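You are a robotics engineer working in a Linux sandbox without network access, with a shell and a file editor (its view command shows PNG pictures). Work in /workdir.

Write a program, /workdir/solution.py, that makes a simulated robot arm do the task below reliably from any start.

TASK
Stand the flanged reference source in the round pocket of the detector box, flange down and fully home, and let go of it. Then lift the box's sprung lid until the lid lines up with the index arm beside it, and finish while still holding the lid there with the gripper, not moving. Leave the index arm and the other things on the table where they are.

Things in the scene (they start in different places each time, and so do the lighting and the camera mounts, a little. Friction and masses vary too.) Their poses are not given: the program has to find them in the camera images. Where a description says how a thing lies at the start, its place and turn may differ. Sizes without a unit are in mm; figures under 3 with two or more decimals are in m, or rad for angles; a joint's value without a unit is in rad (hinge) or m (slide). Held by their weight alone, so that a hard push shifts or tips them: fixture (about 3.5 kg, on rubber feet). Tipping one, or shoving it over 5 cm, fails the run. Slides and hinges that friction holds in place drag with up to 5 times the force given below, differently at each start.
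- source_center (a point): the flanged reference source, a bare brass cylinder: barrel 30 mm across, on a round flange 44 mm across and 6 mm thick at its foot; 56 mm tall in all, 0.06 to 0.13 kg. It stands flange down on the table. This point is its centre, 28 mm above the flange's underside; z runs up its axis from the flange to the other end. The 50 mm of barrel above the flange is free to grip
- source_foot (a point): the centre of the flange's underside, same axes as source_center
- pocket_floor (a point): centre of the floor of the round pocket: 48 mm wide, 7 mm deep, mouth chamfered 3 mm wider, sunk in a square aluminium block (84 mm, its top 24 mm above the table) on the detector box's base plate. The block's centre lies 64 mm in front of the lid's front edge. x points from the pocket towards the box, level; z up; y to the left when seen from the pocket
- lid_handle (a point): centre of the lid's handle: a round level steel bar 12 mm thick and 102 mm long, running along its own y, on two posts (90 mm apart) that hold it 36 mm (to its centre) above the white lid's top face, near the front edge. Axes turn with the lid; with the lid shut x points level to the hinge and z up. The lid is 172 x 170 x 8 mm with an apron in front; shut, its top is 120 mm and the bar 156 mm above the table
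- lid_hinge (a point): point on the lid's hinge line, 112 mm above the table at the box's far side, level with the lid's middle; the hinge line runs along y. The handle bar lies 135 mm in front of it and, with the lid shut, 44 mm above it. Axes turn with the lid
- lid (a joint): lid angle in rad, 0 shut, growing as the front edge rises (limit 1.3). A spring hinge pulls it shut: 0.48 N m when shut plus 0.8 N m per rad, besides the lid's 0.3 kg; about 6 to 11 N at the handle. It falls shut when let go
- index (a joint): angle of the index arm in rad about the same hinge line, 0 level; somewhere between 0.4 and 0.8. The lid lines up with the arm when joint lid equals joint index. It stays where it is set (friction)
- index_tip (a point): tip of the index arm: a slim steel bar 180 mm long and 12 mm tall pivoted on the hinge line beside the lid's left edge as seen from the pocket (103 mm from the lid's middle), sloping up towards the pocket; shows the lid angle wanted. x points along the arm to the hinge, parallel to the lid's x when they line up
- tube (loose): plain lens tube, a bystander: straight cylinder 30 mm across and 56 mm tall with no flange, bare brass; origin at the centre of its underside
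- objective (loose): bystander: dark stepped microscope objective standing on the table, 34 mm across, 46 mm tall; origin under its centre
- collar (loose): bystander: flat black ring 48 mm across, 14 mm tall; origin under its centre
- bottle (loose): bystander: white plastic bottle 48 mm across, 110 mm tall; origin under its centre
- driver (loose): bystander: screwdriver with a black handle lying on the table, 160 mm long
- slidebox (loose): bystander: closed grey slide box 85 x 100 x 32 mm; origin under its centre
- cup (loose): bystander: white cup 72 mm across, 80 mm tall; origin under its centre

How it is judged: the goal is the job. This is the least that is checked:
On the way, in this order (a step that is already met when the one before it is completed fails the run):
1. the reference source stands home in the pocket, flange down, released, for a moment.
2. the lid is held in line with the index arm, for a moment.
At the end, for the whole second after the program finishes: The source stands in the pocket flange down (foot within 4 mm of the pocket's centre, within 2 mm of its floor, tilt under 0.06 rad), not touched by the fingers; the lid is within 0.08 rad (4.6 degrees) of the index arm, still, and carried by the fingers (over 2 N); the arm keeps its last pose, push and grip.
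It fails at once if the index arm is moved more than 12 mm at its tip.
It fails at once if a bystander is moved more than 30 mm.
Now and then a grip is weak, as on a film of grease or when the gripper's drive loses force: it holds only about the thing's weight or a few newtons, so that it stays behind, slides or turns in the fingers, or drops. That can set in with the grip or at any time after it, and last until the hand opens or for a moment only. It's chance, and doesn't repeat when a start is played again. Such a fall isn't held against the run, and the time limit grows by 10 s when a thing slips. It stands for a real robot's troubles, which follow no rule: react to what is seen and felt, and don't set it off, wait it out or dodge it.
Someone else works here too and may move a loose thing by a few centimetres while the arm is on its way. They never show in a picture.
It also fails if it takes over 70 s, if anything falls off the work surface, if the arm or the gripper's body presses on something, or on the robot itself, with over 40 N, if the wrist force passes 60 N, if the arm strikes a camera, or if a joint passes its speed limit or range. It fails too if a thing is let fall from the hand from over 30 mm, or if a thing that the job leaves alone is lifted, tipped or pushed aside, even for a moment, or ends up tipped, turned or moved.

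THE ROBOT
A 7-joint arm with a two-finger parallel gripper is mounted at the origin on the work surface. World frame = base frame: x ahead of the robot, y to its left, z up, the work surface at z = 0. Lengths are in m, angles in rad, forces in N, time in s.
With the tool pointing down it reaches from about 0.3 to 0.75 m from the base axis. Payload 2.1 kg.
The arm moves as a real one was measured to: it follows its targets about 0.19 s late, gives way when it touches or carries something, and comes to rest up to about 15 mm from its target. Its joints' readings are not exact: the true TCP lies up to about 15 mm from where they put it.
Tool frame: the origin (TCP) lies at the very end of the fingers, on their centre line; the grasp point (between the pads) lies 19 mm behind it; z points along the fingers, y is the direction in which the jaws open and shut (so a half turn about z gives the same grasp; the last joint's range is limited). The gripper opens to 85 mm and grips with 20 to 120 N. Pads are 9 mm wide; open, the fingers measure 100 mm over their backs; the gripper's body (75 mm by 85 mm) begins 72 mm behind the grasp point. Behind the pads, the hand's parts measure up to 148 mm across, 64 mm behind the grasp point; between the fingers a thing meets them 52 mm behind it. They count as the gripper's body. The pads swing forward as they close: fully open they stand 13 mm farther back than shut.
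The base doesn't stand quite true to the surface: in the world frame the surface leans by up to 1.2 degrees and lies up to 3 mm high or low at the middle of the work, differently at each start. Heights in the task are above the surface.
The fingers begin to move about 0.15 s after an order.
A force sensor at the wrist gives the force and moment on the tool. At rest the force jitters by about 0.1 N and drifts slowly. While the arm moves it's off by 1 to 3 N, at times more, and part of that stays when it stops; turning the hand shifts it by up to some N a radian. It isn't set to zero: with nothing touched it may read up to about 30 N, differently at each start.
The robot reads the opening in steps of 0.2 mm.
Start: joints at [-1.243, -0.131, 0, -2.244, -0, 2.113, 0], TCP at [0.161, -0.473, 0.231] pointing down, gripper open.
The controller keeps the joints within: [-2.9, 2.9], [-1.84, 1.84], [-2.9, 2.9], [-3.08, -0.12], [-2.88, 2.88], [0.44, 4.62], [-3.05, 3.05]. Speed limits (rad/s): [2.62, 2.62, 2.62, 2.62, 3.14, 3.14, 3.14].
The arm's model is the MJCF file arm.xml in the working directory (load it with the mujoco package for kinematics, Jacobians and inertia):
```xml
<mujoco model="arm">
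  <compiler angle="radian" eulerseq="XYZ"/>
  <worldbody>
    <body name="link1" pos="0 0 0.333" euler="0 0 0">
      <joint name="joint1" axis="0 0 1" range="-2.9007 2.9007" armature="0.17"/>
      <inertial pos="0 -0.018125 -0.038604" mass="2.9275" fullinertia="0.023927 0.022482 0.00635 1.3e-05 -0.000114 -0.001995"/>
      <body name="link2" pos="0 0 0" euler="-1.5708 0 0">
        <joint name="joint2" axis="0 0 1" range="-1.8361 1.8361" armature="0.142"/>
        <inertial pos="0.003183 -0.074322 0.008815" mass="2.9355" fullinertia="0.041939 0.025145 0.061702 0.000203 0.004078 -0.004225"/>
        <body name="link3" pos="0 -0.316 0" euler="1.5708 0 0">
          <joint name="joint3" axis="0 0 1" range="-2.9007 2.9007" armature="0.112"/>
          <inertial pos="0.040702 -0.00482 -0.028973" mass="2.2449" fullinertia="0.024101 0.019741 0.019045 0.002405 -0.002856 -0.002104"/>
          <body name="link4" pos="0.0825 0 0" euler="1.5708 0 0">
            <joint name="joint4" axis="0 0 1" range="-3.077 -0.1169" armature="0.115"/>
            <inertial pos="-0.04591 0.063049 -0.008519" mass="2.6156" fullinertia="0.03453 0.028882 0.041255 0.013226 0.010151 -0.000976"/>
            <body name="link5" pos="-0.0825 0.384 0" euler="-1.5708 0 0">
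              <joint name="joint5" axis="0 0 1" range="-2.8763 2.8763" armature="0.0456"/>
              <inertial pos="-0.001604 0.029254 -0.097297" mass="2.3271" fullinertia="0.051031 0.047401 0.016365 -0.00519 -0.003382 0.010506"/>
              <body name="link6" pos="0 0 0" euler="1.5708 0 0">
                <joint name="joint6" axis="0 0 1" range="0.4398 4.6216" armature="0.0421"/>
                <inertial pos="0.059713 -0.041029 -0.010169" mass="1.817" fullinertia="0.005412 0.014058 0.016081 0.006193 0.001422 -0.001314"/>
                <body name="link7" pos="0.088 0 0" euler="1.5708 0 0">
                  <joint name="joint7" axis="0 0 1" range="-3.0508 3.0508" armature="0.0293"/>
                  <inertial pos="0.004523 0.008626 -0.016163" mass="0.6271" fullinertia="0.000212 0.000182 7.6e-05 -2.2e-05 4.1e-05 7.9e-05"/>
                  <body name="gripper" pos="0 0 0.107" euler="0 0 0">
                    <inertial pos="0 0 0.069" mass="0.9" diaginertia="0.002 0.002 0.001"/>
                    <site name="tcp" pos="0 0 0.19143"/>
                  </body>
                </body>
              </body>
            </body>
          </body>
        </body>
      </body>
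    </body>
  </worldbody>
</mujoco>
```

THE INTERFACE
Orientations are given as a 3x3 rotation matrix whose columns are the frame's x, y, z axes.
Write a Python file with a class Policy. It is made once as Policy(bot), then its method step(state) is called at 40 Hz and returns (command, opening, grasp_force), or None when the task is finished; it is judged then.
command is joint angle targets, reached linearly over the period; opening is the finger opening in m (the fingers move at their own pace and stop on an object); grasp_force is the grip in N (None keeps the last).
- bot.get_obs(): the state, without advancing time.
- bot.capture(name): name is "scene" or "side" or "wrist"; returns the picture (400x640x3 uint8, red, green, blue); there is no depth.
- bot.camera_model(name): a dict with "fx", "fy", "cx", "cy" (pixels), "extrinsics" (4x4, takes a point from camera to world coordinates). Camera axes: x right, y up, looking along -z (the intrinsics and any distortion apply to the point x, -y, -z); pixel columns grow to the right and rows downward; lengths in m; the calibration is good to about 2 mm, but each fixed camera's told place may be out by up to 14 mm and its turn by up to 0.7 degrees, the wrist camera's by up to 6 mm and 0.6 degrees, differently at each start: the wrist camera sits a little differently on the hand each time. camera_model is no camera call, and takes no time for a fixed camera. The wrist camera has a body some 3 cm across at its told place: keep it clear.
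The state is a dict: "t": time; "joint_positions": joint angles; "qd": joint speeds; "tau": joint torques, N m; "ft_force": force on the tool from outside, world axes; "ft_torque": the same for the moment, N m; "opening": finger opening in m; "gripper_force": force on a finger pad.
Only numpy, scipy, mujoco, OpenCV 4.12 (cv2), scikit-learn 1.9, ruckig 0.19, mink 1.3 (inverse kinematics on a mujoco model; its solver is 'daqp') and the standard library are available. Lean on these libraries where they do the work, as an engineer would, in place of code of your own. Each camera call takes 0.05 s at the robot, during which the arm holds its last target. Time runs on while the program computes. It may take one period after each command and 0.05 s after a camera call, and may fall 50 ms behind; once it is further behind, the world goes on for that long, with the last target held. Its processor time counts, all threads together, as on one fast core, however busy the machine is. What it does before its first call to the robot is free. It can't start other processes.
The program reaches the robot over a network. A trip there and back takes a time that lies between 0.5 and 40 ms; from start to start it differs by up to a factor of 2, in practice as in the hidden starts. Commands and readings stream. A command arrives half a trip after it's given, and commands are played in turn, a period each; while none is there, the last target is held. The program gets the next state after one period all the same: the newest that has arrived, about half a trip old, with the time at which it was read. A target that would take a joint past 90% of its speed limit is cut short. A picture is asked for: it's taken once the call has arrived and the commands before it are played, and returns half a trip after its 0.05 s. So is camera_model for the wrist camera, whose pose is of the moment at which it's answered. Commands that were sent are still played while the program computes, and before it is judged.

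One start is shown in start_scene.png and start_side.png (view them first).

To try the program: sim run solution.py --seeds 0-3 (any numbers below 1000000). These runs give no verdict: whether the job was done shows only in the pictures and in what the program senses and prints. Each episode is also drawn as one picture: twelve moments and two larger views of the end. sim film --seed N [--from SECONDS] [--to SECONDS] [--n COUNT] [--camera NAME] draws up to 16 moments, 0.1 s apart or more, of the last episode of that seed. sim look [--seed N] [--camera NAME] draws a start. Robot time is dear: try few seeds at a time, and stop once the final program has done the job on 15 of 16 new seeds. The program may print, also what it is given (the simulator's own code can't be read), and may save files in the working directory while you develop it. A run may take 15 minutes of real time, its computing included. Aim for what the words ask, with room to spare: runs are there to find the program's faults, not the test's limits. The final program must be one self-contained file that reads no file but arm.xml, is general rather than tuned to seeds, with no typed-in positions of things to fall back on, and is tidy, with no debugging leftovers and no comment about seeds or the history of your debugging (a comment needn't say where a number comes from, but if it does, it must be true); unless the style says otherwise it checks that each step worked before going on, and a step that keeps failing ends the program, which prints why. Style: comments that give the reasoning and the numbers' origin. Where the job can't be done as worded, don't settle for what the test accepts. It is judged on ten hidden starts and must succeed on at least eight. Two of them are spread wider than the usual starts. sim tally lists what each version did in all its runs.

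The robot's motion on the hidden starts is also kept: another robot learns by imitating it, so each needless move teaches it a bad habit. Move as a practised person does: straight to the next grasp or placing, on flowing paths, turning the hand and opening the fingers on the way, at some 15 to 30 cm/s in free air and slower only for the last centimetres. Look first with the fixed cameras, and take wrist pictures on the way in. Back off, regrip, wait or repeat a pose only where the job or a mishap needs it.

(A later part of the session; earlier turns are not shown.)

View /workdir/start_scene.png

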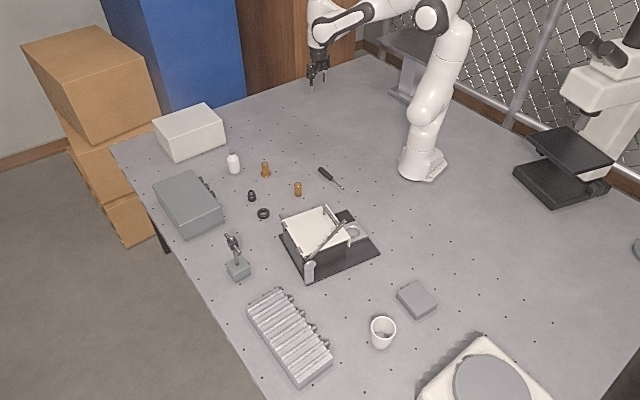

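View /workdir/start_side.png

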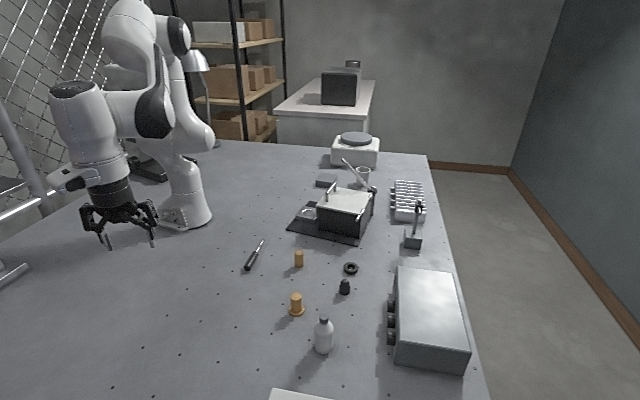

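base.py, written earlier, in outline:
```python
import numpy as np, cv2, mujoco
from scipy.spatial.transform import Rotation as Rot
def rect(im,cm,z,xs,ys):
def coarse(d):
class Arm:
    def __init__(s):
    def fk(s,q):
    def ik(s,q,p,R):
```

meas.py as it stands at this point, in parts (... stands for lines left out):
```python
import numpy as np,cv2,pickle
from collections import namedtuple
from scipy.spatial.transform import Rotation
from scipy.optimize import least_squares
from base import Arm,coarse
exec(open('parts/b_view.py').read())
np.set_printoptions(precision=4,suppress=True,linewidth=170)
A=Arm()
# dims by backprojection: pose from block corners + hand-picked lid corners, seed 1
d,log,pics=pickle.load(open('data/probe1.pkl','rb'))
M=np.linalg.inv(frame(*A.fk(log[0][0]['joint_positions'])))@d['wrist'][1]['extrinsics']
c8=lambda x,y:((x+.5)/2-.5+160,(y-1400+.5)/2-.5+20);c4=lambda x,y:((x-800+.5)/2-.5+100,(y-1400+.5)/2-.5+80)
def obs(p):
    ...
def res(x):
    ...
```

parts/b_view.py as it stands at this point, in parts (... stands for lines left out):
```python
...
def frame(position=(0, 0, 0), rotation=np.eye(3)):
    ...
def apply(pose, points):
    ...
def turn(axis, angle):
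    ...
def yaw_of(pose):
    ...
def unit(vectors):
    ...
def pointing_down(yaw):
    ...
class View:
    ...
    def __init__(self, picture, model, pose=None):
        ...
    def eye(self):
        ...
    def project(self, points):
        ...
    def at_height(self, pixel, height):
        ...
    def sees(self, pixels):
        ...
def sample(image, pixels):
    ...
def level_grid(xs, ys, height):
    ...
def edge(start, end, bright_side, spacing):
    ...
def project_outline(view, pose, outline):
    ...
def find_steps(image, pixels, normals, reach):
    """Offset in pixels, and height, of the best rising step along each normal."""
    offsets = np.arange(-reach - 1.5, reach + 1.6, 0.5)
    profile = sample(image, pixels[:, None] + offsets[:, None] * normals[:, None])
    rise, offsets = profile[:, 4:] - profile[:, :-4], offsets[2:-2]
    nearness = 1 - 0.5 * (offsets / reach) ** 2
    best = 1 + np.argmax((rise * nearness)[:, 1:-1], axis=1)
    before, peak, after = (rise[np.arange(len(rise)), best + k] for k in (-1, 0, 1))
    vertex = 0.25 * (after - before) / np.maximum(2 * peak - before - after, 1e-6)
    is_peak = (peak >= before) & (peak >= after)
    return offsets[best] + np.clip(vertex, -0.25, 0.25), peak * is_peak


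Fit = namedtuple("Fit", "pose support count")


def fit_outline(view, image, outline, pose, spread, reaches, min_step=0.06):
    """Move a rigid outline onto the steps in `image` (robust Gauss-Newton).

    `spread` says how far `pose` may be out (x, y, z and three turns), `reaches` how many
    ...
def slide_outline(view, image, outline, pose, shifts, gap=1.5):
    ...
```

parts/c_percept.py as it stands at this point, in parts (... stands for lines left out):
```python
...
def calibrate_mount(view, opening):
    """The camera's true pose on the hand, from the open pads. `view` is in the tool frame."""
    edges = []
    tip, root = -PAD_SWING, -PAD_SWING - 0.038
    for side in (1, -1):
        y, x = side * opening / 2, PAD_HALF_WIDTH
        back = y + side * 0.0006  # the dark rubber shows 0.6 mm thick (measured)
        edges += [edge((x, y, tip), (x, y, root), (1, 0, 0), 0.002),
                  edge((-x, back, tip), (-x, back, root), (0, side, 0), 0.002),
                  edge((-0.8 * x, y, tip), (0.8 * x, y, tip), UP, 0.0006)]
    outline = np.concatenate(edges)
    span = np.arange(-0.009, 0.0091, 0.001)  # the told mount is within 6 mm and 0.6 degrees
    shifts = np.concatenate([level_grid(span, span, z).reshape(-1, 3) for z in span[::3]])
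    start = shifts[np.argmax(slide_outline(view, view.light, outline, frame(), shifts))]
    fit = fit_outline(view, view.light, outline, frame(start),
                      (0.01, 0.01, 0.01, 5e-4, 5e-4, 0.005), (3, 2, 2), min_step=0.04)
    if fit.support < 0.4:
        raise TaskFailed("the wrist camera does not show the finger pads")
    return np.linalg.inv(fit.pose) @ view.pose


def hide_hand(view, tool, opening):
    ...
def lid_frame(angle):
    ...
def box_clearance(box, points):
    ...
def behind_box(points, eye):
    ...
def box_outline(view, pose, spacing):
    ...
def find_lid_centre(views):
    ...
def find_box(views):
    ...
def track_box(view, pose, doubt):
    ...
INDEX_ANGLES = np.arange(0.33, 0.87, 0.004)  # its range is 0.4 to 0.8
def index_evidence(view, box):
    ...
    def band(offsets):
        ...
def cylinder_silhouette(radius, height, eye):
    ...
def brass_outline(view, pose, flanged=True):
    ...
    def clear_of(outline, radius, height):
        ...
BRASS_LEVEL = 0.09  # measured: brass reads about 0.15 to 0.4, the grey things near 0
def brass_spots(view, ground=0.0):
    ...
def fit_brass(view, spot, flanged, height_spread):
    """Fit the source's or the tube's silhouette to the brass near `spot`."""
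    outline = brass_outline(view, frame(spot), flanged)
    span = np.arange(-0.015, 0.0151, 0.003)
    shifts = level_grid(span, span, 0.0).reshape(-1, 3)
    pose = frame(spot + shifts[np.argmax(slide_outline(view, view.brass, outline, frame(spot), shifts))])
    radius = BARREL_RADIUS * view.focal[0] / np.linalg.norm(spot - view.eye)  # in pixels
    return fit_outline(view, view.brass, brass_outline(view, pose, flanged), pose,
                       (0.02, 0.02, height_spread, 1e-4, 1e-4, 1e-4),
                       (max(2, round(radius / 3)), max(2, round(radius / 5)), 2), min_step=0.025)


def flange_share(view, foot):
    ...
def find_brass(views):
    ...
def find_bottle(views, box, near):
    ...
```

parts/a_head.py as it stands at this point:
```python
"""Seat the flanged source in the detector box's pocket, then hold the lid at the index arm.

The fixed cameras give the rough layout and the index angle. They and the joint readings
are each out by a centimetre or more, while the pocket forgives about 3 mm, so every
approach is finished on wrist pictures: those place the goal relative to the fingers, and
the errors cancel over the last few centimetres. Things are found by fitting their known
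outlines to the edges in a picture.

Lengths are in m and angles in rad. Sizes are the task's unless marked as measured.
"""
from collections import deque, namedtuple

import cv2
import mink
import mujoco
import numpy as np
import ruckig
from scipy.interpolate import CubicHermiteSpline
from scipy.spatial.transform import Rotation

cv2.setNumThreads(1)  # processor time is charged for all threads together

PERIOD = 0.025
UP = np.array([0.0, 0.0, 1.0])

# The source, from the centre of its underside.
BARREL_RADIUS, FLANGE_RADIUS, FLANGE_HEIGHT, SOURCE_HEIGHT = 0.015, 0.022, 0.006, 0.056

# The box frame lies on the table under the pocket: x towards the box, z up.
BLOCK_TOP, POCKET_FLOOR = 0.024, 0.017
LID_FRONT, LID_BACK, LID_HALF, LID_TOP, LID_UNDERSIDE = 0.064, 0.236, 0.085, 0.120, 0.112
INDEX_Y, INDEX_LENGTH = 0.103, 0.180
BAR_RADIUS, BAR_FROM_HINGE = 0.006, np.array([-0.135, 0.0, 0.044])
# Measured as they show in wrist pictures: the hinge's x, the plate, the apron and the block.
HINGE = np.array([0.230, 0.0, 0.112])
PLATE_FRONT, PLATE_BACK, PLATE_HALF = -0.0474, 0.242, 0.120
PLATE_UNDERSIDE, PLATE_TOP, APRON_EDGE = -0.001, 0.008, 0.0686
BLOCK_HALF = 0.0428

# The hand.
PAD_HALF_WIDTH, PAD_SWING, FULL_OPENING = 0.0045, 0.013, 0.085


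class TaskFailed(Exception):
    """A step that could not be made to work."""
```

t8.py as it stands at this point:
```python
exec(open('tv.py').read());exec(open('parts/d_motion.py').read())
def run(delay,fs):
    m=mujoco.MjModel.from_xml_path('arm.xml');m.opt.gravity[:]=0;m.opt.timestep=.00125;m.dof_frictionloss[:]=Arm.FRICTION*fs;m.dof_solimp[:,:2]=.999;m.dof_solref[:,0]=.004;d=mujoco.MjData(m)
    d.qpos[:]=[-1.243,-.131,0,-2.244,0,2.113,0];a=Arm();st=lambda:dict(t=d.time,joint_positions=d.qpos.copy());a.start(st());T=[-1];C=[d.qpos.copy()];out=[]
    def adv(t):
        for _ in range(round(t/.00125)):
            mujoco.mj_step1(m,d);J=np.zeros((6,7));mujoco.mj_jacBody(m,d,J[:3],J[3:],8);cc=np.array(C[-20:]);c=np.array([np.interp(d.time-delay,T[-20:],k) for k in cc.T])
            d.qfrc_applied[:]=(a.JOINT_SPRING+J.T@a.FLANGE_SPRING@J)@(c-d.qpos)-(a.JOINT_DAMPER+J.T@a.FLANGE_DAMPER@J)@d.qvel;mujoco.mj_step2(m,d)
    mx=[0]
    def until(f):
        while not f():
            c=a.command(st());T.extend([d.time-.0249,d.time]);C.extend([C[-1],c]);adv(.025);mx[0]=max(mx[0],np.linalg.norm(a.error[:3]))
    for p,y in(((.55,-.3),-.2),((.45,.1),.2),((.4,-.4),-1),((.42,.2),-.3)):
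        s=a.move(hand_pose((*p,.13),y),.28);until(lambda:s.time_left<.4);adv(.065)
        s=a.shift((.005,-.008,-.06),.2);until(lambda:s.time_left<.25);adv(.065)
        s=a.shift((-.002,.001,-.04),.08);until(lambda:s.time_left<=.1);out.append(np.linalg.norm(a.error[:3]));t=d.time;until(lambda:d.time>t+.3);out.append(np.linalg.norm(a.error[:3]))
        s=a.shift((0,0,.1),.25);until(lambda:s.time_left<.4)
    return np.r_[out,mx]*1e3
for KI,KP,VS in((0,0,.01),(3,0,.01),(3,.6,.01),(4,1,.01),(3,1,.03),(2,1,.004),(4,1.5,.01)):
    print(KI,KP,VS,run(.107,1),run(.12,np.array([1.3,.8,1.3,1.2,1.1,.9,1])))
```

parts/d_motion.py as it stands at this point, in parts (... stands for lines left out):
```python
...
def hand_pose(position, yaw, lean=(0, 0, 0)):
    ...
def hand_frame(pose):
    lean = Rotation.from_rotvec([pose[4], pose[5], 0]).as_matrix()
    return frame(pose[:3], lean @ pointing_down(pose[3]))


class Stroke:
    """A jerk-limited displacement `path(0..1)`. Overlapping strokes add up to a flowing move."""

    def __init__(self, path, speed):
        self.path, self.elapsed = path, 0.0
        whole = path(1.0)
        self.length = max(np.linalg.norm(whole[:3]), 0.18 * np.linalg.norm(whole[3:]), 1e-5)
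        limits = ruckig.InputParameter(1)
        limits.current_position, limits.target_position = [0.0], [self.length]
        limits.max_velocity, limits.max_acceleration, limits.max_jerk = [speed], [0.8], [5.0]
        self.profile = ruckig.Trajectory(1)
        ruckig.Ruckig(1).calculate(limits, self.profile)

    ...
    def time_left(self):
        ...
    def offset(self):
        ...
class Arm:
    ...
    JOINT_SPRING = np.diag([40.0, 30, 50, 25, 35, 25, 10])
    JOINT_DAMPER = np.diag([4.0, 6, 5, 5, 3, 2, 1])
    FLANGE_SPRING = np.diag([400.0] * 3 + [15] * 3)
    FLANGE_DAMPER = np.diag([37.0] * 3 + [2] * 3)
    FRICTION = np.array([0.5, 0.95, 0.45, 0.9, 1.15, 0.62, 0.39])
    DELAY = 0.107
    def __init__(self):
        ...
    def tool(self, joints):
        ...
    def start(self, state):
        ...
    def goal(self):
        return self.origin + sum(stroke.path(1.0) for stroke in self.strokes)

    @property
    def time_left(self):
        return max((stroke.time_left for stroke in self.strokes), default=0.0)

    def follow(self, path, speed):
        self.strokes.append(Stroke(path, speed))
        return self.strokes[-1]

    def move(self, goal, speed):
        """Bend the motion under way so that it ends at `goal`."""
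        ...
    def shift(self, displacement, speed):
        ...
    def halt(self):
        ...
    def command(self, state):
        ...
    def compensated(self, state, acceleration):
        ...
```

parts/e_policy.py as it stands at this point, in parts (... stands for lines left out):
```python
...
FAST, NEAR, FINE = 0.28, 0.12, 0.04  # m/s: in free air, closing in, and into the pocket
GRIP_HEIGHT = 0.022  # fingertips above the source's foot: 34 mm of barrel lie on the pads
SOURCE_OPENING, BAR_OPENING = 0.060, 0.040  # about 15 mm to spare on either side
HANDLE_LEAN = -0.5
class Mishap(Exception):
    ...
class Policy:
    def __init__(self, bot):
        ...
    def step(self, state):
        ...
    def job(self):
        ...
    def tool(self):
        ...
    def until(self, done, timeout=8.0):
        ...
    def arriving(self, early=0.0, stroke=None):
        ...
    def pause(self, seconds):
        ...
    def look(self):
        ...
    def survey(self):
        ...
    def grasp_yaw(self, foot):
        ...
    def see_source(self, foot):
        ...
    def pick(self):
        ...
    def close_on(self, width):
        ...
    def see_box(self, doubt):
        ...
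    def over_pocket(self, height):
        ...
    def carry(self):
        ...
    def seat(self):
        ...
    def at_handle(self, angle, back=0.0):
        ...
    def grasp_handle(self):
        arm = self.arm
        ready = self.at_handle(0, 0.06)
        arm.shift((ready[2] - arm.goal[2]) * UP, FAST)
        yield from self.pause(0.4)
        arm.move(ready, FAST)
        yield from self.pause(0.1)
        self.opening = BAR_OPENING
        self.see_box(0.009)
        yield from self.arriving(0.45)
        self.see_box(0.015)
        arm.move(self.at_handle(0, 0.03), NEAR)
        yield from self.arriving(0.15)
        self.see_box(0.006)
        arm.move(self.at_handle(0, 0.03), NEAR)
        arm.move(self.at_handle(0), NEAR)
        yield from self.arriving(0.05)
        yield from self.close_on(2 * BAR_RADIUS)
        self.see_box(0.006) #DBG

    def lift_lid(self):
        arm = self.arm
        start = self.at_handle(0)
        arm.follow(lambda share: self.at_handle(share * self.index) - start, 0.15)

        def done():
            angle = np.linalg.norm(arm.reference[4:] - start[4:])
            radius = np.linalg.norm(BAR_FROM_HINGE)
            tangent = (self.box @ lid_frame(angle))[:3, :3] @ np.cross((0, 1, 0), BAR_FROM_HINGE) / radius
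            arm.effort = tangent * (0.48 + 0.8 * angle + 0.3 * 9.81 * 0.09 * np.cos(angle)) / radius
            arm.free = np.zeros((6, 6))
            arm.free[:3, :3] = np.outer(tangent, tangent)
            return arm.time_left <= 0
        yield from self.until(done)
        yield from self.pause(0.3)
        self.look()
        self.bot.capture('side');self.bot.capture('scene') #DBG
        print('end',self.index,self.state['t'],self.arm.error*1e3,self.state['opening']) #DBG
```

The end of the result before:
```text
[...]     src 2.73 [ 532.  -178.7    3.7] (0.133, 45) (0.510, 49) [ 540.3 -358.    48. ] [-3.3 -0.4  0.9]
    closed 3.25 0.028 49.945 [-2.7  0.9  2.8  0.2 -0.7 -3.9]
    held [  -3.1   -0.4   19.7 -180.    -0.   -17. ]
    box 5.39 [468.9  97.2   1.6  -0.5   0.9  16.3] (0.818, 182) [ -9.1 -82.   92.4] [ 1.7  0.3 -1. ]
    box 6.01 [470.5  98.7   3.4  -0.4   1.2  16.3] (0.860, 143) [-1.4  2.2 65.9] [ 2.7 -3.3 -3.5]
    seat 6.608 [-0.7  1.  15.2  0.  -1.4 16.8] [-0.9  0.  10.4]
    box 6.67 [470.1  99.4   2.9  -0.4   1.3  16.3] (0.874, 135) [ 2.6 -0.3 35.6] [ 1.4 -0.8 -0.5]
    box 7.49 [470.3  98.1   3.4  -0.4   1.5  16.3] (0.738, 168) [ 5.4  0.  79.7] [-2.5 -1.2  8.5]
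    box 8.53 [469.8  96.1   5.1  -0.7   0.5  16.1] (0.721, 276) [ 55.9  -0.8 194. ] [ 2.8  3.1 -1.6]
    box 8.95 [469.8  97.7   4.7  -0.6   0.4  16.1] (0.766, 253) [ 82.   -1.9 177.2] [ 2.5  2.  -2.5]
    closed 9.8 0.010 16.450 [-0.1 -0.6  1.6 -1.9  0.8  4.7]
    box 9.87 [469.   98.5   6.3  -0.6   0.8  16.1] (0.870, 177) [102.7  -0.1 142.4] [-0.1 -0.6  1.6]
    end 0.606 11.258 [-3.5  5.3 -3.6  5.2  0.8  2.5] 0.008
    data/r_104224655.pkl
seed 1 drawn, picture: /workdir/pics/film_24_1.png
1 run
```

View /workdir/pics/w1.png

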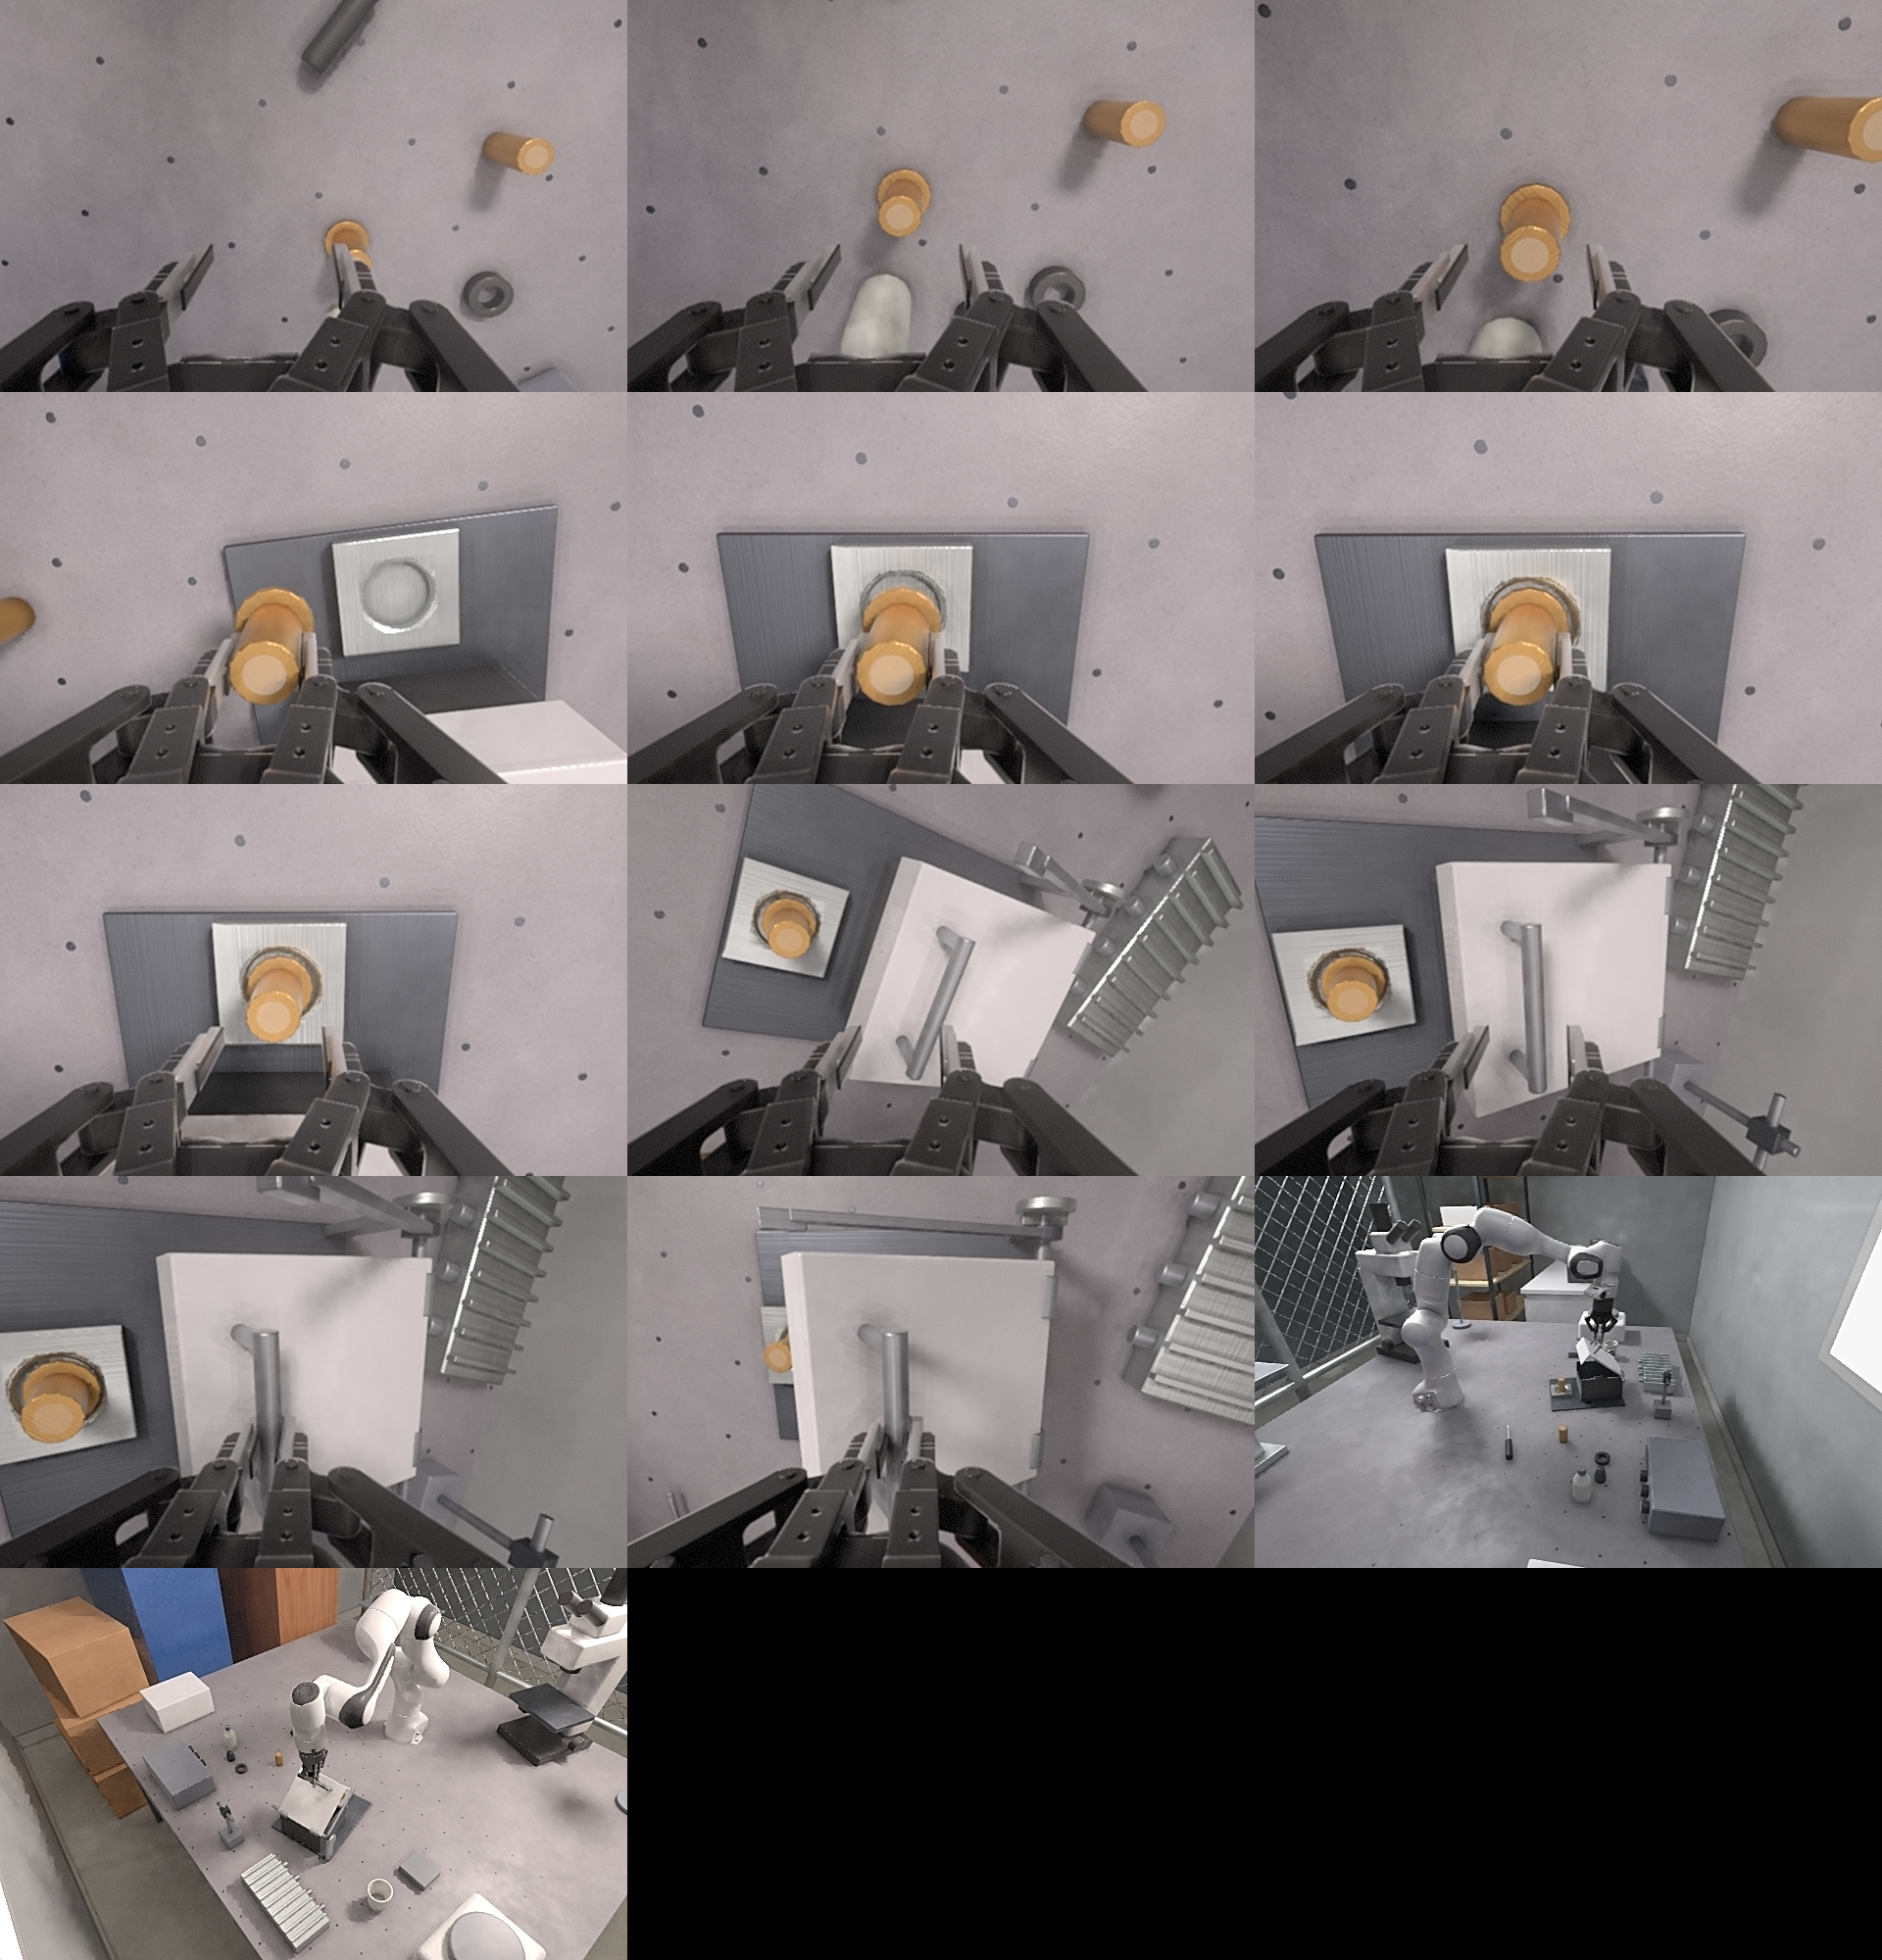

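```bash
cd /workdir; cat > t9.py <<'E'
exec(open('tv.py').read())
r=pickle.load(open('data/run1.pkl','rb'));P=r['pics'][3:];ims=[]
def V(p):
    v=View(p['im'],r['cm']['wrist'],p['pose']);hide_hand(v,p['tool'],p['opening']);return v
for k in(1,2):
    v=V(P[k]);f=fit_brass(v,np.array([.538,-.358,.003]),True,.006);o=brass_outline(v,f.pose);px,n=project_outline(v,f.pose,o);off,h=find_steps(v.brass,px,n,4);print(off,h)
    ims.append(draw(P[k]['im'],px,px.mean(0),(64,64),5))
ims.append(draw(np.dstack([np.clip(v.brass*500+30,0,255).astype('u1')]*3),px,px.mean(0),(64,64),5))
for k,kk in((7,8),(8,9),(10,10)):
    v=V(P[k]);b=P[kk]['box']
    px=v.project(apply(b@lid_frame(.55),[(-x,.103+y,z) for x in(0,.06,.12,.18) for y in(-.003,.003) for z in(.006,)]))
    px=np.r_[px,v.project(apply(b@lid_frame(0),[BAR_FROM_HINGE+(0,y,0) for y in(0,.025,.051)]))]
    ims.append(draw(P[k]['im'],px,px[:8].mean(0)+(0,40),(160,160) if k==10 else (80,80),2 if k==10 else 4))
mosaic(ims,3)
E
python t9.py; cat > pl.py <<'E'
import pickle,numpy as np,cv2,sys
from base import Arm
A=Arm()
r=pickle.load(open(f'data/run{sys.argv[1]}.pkl','rb'));L=r['log'];t=np.array([l[0]['t'] for l in L]);k=1900/t[-1]
im=np.full((1400,1900,3),255,'u1');C=[(0,0,255),(0,160,0),(255,0,0),(0,0,0),(200,0,200),(0,180,200),(150,150,0)]
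F=np.array([l[0]['ft_force'] for l in L]);p=np.array([A.fk(l[0]['joint_positions'])[0] for l in L])
rows=[('err 10px/mm',np.array([l[3][:3] for l in L])*1e4),('v',np.c_[np.gradient(p,t,axis=0),np.linalg.norm(np.gradient(p,t,axis=0),axis=1)]*400),('qd',np.array([l[0]['qd'] for l in L])*150),('F 10px/N',(F-F[0])*10),('open,grip,cpu',np.array([(l[0]['opening']*1500,l[0]['gripper_force']*2,-l[4]*1000) for l in L]))]
for q in r['pics']:cv2.line(im,(int(q['t']*k),0),(int(q['t']*k),1400),(220,220,220))
for s in range(int(t[-1])+1):cv2.putText(im,str(s),(int(s*k),1395),0,.5,0)
for j,(n,v) in enumerate(rows):
    y0=140+280*j;cv2.line(im,(0,y0),(1900,y0),(200,200,200));cv2.putText(im,n,(0,y0-110),0,.6,0)
    for c,x in zip(C,v.T):cv2.polylines(im,[np.c_[t*k,y0-np.clip(x,-180,180)].astype('i4')],False,c,1,cv2.LINE_AA)
cv2.imwrite('m1.png',im)
E
python pl.py 1
```

View /workdir/m.png

View /workdir/m1.png

```text
[-0.34 -0.16 -0.25 -0.51 -0.75 -0.75 -1.08 -1.25 -1.25  1.15  1.93  1.75  1.99  1.75  1.4   1.25  1.25  0.98  0.65  0.44  0.11  0.17 -0.13 -0.01 -0.58 -0.31 -0.32  0.31  0.04 -0.14 -0.
  0.32  0.12  0.13  0.06 -0.12  0.1   0.24 -0.13  0.04  0.47  0.31  0.22  0.42 -0.02 -0.37 -0.42  0.24  0.4   0.12 -0.03  0.   -0.25 -0.43 -0.47  0.25 -0.22 -0.46 -0.47 -0.24 -0.42 -0.38
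 -0.29] [0.09 0.09 0.   0.09 0.   0.   0.1  0.   0.   0.11 0.09 0.   0.11 0.   0.09 0.   0.   0.09 0.09 0.09 0.1  0.08 0.09 0.09 0.09 0.09 0.09 0.09 0.1  0.08 0.1  0.09 0.09 0.1  0.1  0.08 0.09
 0.1  0.1  0.1  0.11 0.1  0.09 0.1  0.1  0.1  0.09 0.07 0.08 0.09 0.08 0.09 0.   0.1  0.08 0.   0.09 0.09 0.08 0.09 0.1  0.08 0.08]
[-0.17 -0.75 -0.75 -1.23 -0.92 -0.71 -1.02 -1.69 -1.06 -1.25  1.59  1.52  1.91  1.75  1.    1.06  0.75  0.62  0.12  0.37 -0.05 -0.63 -0.35  0.19 -0.31  0.4  -0.06  2.25  1.89 -1.   -1.75
  0.44  0.13  0.2   0.75  0.33  0.17  0.21 -0.03  0.03  0.32 -0.07 -0.15  0.15  0.02 -0.25  0.06 -0.19 -0.61 -0.82  1.25  0.75  0.89  0.75  0.46  0.2  -0.03 -1.16 -1.25 -1.01 -1.25 -0.73
 -0.9  -0.75 -1.01 -1.14  0.21  0.02] [0.09 0.   0.   0.1  0.1  0.1  0.1  0.1  0.1  0.   0.1  0.1  0.12 0.   0.1  0.11 0.   0.1  0.09 0.1  0.1  0.09 0.09 0.09 0.09 0.1  0.1  0.   0.11 0.1  0.   0.11 0.09 0.09 0.   0.1  0.11
 0.11 0.11 0.12 0.12 0.13 0.11 0.12 0.12 0.11 0.13 0.11 0.11 0.11 0.   0.   0.09 0.   0.09 0.09 0.08 0.11 0.   0.09 0.   0.09 0.1  0.   0.11 0.12 0.09 0.09]
```

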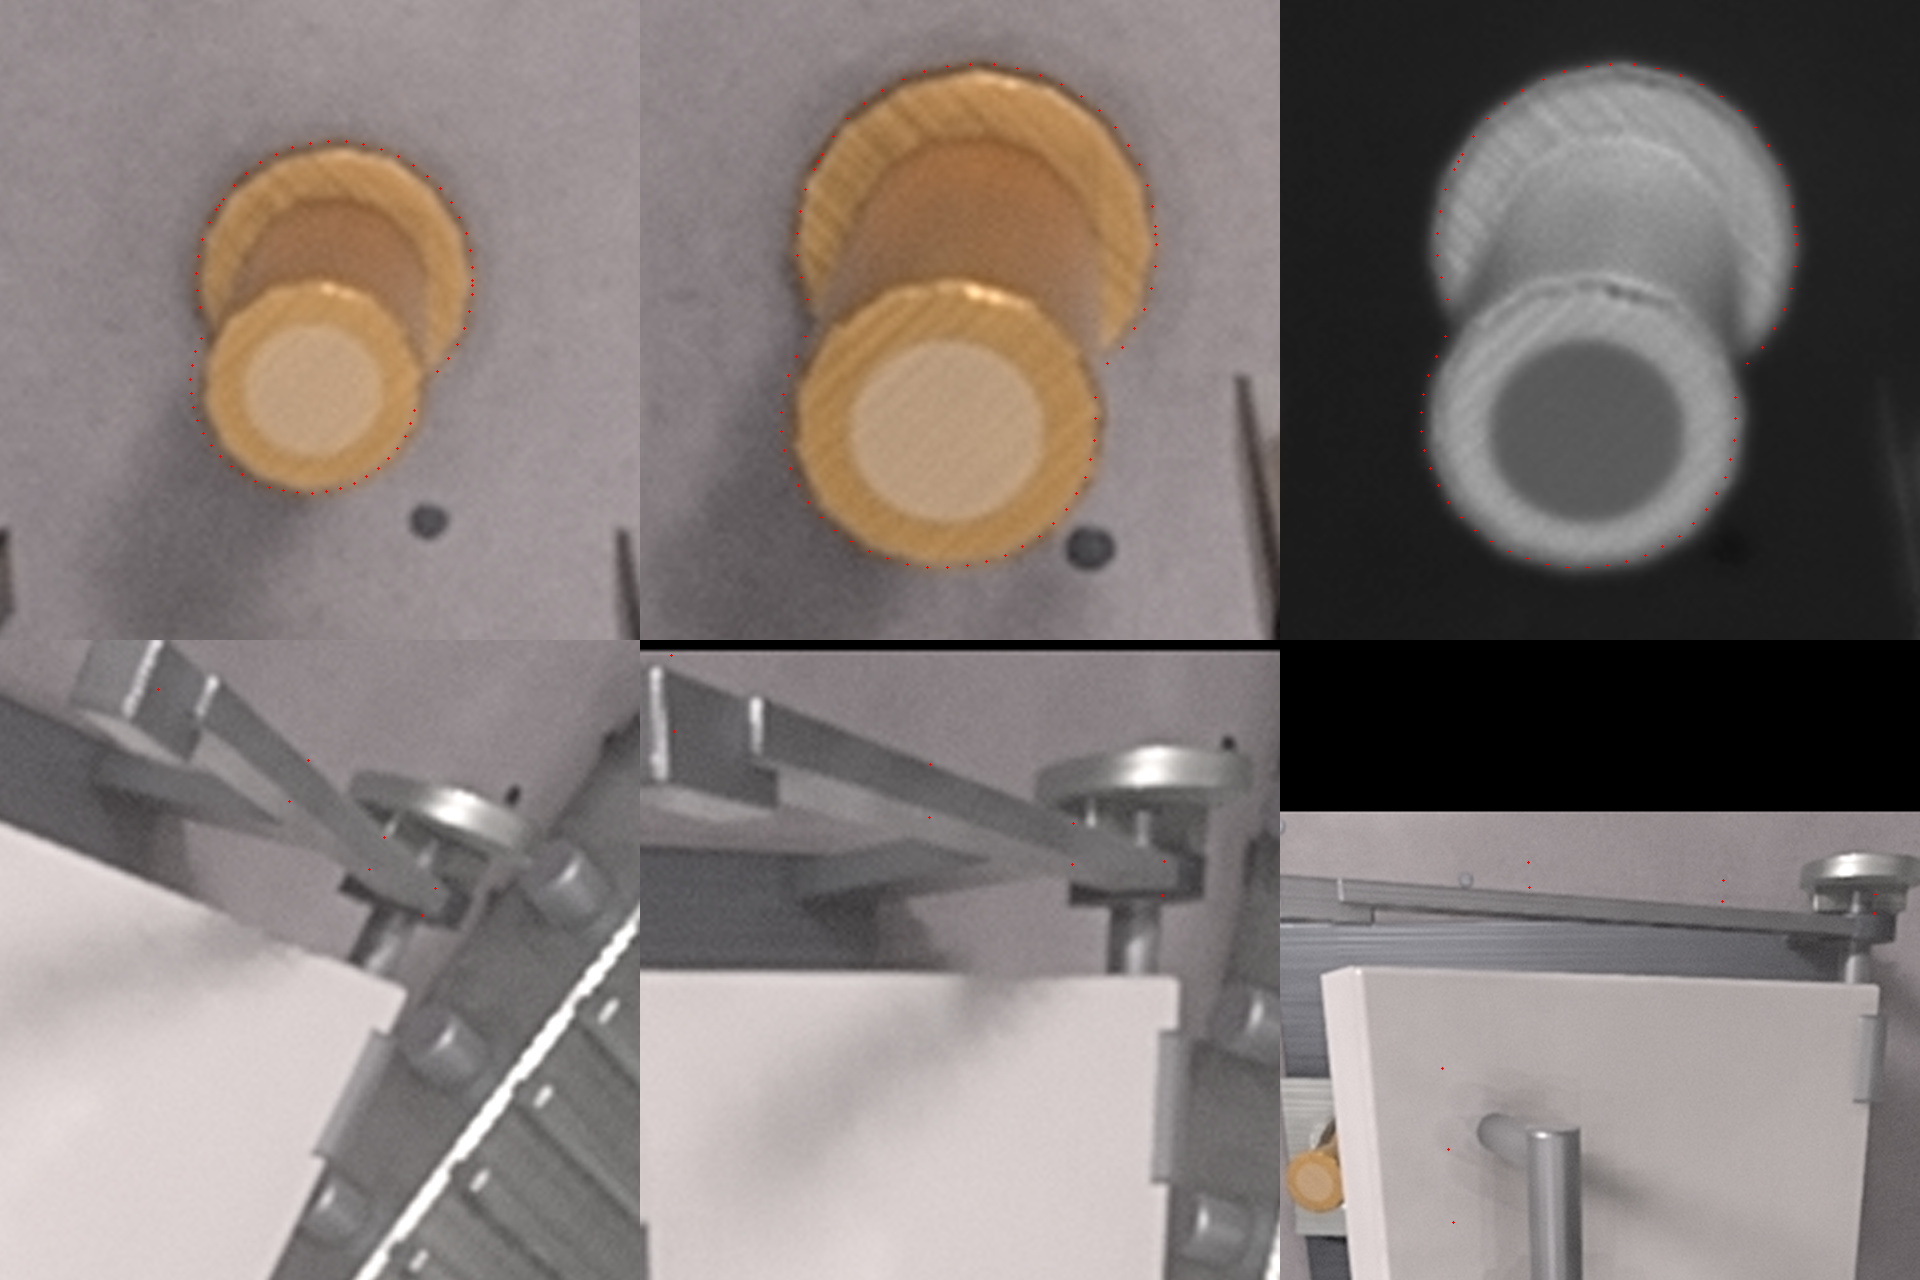

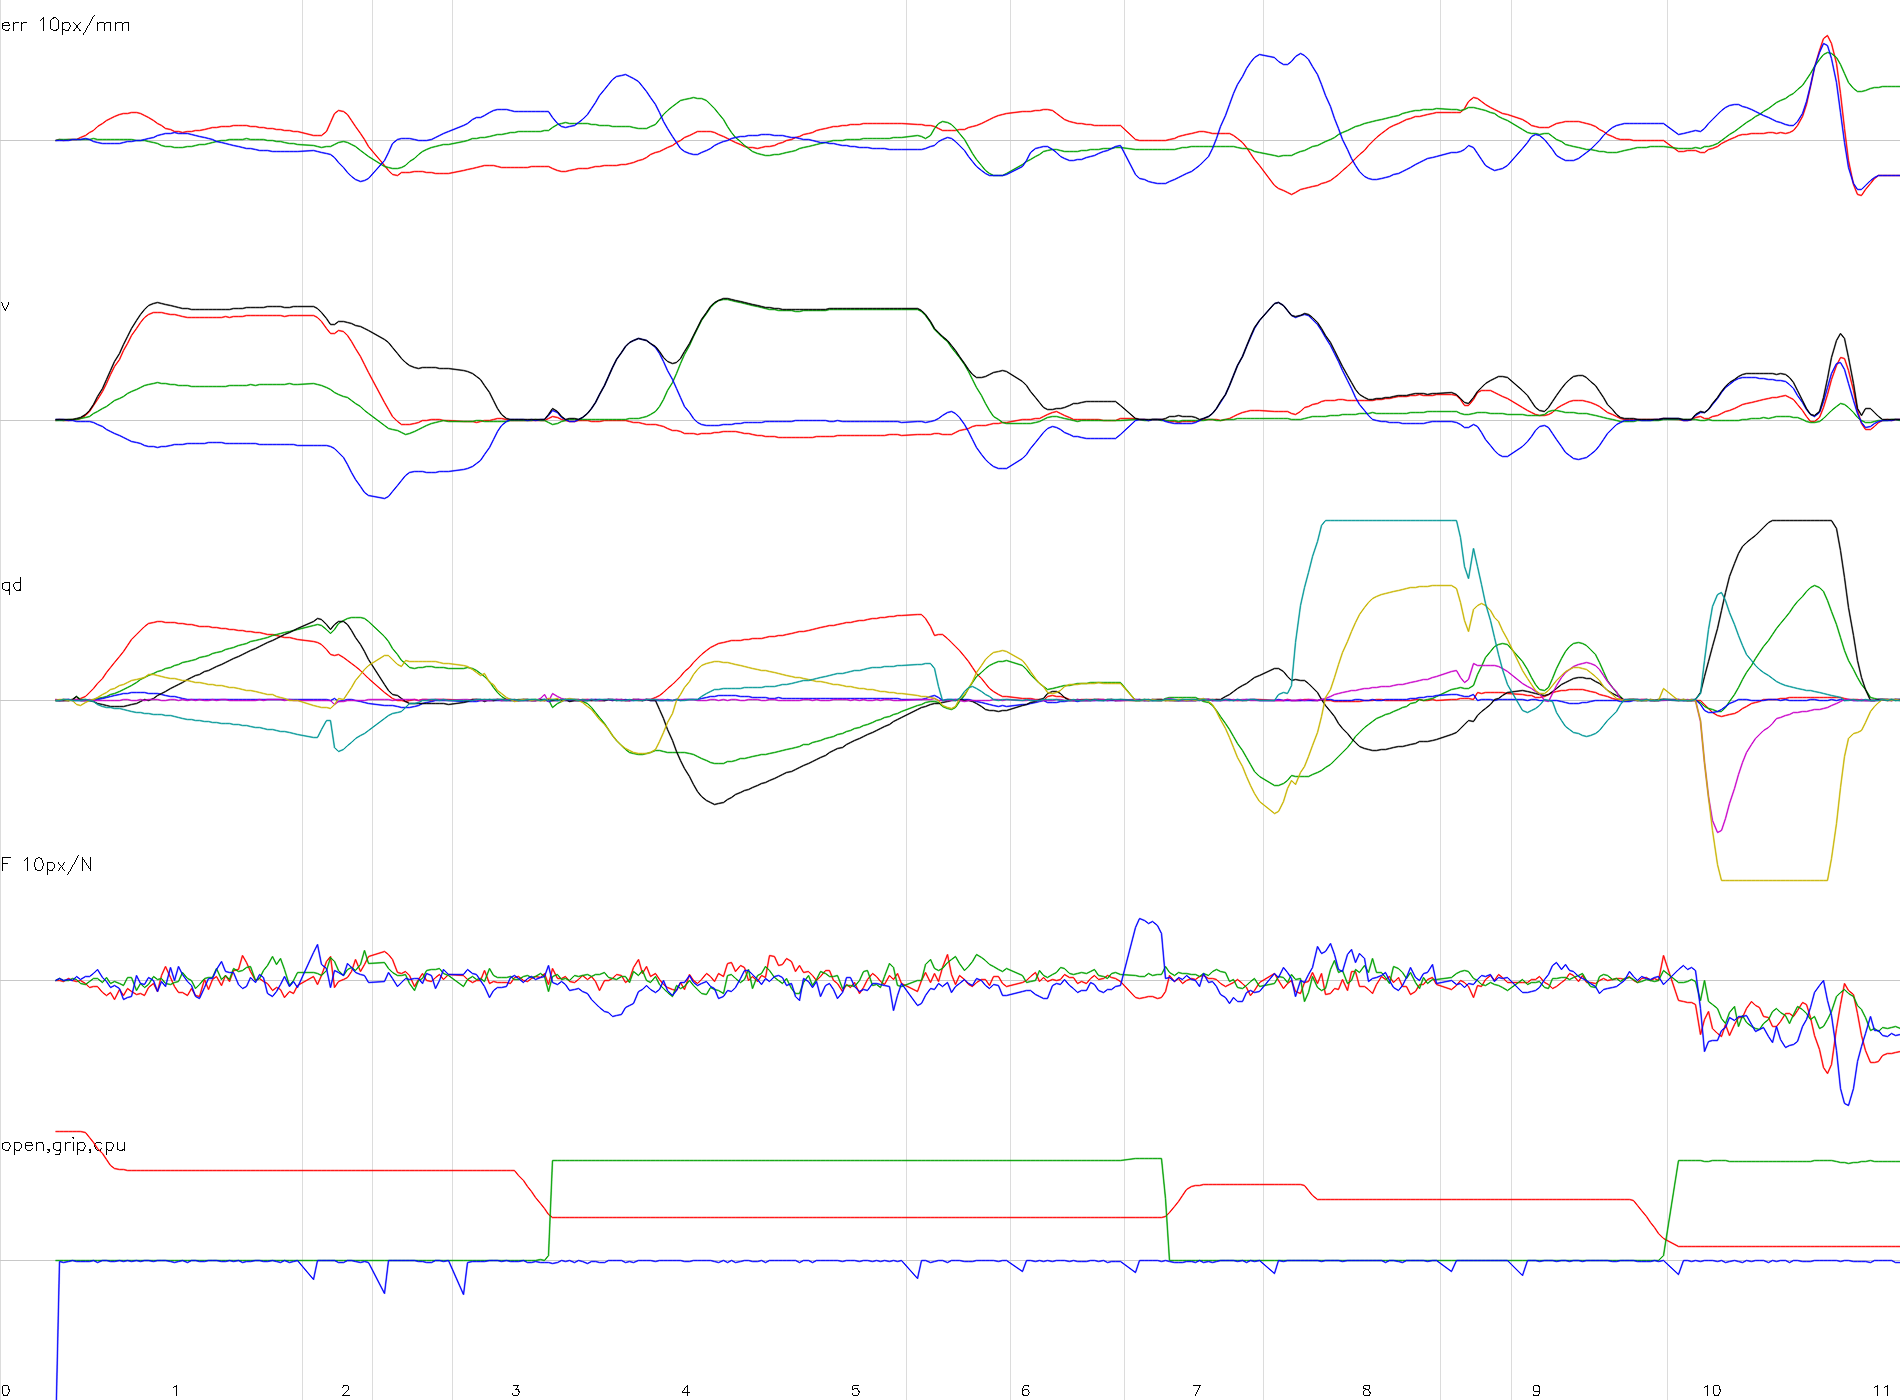

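```bash
cd /workdir; python - <<'E'
s=open('parts/b_view.py').read()
a=s.index("    nearness = ");b=s.index("Fit = named")
s=s[:a]+'''    is_peak = (rise[:, 1:-1] >= rise[:, :-2]) & (rise[:, 1:-1] >= rise[:, 2:])
    nearness = 1 - 0.5 * (offsets[1:-1] / (reach + 0.5)) ** 2
    best = 1 + np.argmax(rise[:, 1:-1] * is_peak * nearness, axis=1)
    before, peak, after = (rise[np.arange(len(rise)), best + k] for k in (-1, 0, 1))
    vertex = 0.25 * (after - before) / np.maximum(2 * peak - before - after, 1e-6)
    return offsets[best] + np.clip(vertex, -0.25, 0.25), peak * is_peak.any(axis=1)


'''+s[b:]
s=s.replace("np.arange(-reach - 1.5, reach + 1.6, 0.5)","np.arange(-reach - 2, reach + 2.1, 0.5)")
open('parts/b_view.py','w').write(s)
s=open('parts/c_percept.py').read()
s=s.replace("height_spread, 1e-4, 1e-4, 1e-4)","height_spread, 0.02, 0.02, 1e-4)").replace("y, x = side * opening / 2, PAD_HALF_WIDTH","y, x = side * (opening + PAD_SLACK) / 2, PAD_HALF_WIDTH")
open('parts/c_percept.py','w').write(s)
s=open('parts/a_head.py').read()
s=s.replace("0.013, 0.085\n","0.013, 0.085\nPAD_SLACK = 0.0014  # measured: the pads stand this much wider apart than the reading\n")
open('parts/a_head.py','w').write(s)
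s=open('parts/d_motion.py').read()
s=s.replace("def __init__(self, path, speed):","def __init__(self, path, speed, acceleration):").replace("limits.max_velocity, limits.max_acceleration, limits.max_jerk = [speed], [0.8], [5.0]","limits.max_velocity, limits.max_acceleration = [speed], [acceleration]\n        limits.max_jerk = [acceleration / 0.16]").replace("def follow(self, path, speed):","def follow(self, path, speed, acceleration=0.8):").replace("Stroke(path, speed))","Stroke(path, speed, acceleration))")
open('parts/d_motion.py','w').write(s)
s=open('parts/e_policy.py').read()
s=s.replace("- start, 0.15)","- start, 0.11, 0.2)").replace("""        yield from self.arriving(0.45)
        self.see_box(0.015)""","""        yield from self.arriving(0.7)
        self.see_box(0.015)
        yield from self.arriving(0.4)
        self.see_box(0.009)""")
open('parts/e_policy.py','w').write(s)
E
cat > fr.py <<'E'
exec(open('tv.py').read());exec(open('parts/d_motion.py').read());import glob
m=A.m;D=A.d;logs=[[(l[0],l[1]) for l in pickle.load(open(f,'rb'))[1]] for f in glob.glob('data/probe*')]+[[(l[0],l[1][0]) for l in pickle.load(open(f,'rb'))['log']] for f in glob.glob('data/run*')]
for dl in (.09,.1,.107,.115):
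  R=[];Vv=[];E=[];Gs=[]
  for log in logs:
    t=np.array([l[0]['t'] for l in log]);c=np.array([l[1] for l in log]);v=np.array([l[0]['qd'] for l in log]);a=np.gradient(v,t,axis=0)
    for i in range(8,len(t)-2):
        s=log[i][0]
        if t[i+1]-t[i-7]>.21 or s['gripper_force']>1:continue
        D.qpos[:]=s['joint_positions'];D.qvel[:]=0;mujoco.mj_forward(m,D);g=D.qfrc_bias.copy();D.qvel[:]=v[i];D.qacc[:]=a[i];mujoco.mj_inverse(m,D)
        J=np.zeros((6,7));mujoco.mj_jacBody(m,D,J[:3],J[3:],8);cc=np.array([np.interp(t[i]-dl,t,k) for k in c.T])
        u=(Arm.JOINT_SPRING+J.T@Arm.FLANGE_SPRING@J)@(cc-D.qpos)-(Arm.JOINT_DAMPER+J.T@Arm.FLANGE_DAMPER@J)@v[i]
        R.append(u+g-D.qfrc_inverse);E.append(u+g-s['tau']);Vv.append(v[i]);Gs.append(g)
  R=np.array(R);v=np.array(Vv);g=np.array(Gs);print(dl,np.std(E,0),np.mean(E,0))
  if dl==.107:
    bins=[-2,-.4,-.2,-.08,-.03,-.008,.008,.03,.08,.2,.4,2]
    for j in range(7):print(j,np.array([np.mean(R[(v[:,j]>a)&(v[:,j]<b),j]) for a,b in zip(bins,bins[1:])]),np.array([np.std(R[(v[:,j]>a)&(v[:,j]<b),j]) for a,b in zip(bins,bins[1:])]))
E
python fr.py 2>/dev/null
```

```text
0.09 [0.74 0.8  0.72 0.7  0.33 0.29 0.36] [ 0.57 -0.17  0.37  0.    0.04  0.08 -0.07]
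0.1 [0.46 0.63 0.45 0.5  0.23 0.22 0.25] [ 0.37 -0.15  0.18 -0.    0.03  0.06 -0.02]
0.107 [0.31 0.51 0.3  0.36 0.17 0.17 0.17] [ 0.24 -0.14  0.05 -0.    0.02  0.04  0.  ]
0 [  nan   nan -0.71 -0.7  -0.67  0.07  0.76  0.77  0.83  0.95  1.25] [ nan  nan 0.13 0.03 0.15 0.48 0.19 0.24 0.28 0.35 0.23]
1 [-2.68 -2.06 -1.78 -1.64 -1.56 -0.17  0.63  0.71  0.86  1.11  1.37] [0.42 0.26 0.23 0.23 0.19 0.61 0.16 0.16 0.18 0.2  0.27]
2 [  nan -0.69 -0.52 -0.5  -0.41  0.23  0.85  0.87  0.86  0.95  1.39] [ nan 0.07 0.11 0.11 0.11 0.49 0.23 0.23 0.26 0.36 0.03]
3 [-1.44 -0.9  -0.79 -0.68 -0.67  0.31  1.31  1.36  1.42  1.57  1.72] [0.37 0.13 0.12 0.08 0.11 0.67 0.11 0.11 0.11 0.16 0.19]
4 [  nan -1.37 -1.3  -1.23 -1.18  0.15  1.17  1.26  1.33  1.39  1.64] [ nan 0.1  0.09 0.1  0.08 0.93 0.3  0.16 0.09 0.1  0.29]
5 [-0.84 -0.69 -0.64 -0.59 -0.56  0.09  0.66  0.72  0.74  0.82  1.1 ] [0.06 0.04 0.03 0.04 0.12 0.49 0.21 0.08 0.1  0.1  0.19]
6 [-0.67 -0.44 -0.4  -0.37 -0.37 -0.07  0.45  0.46  0.48  0.51  0.86] [0.17 0.05 0.04 0.04 0.03 0.33 0.02 0.02 0.03 0.03 0.17]
0.115 [0.26 0.41 0.27 0.23 0.11 0.12 0.09] [ 0.08 -0.12 -0.1  -0.    0.01  0.02  0.04]
```

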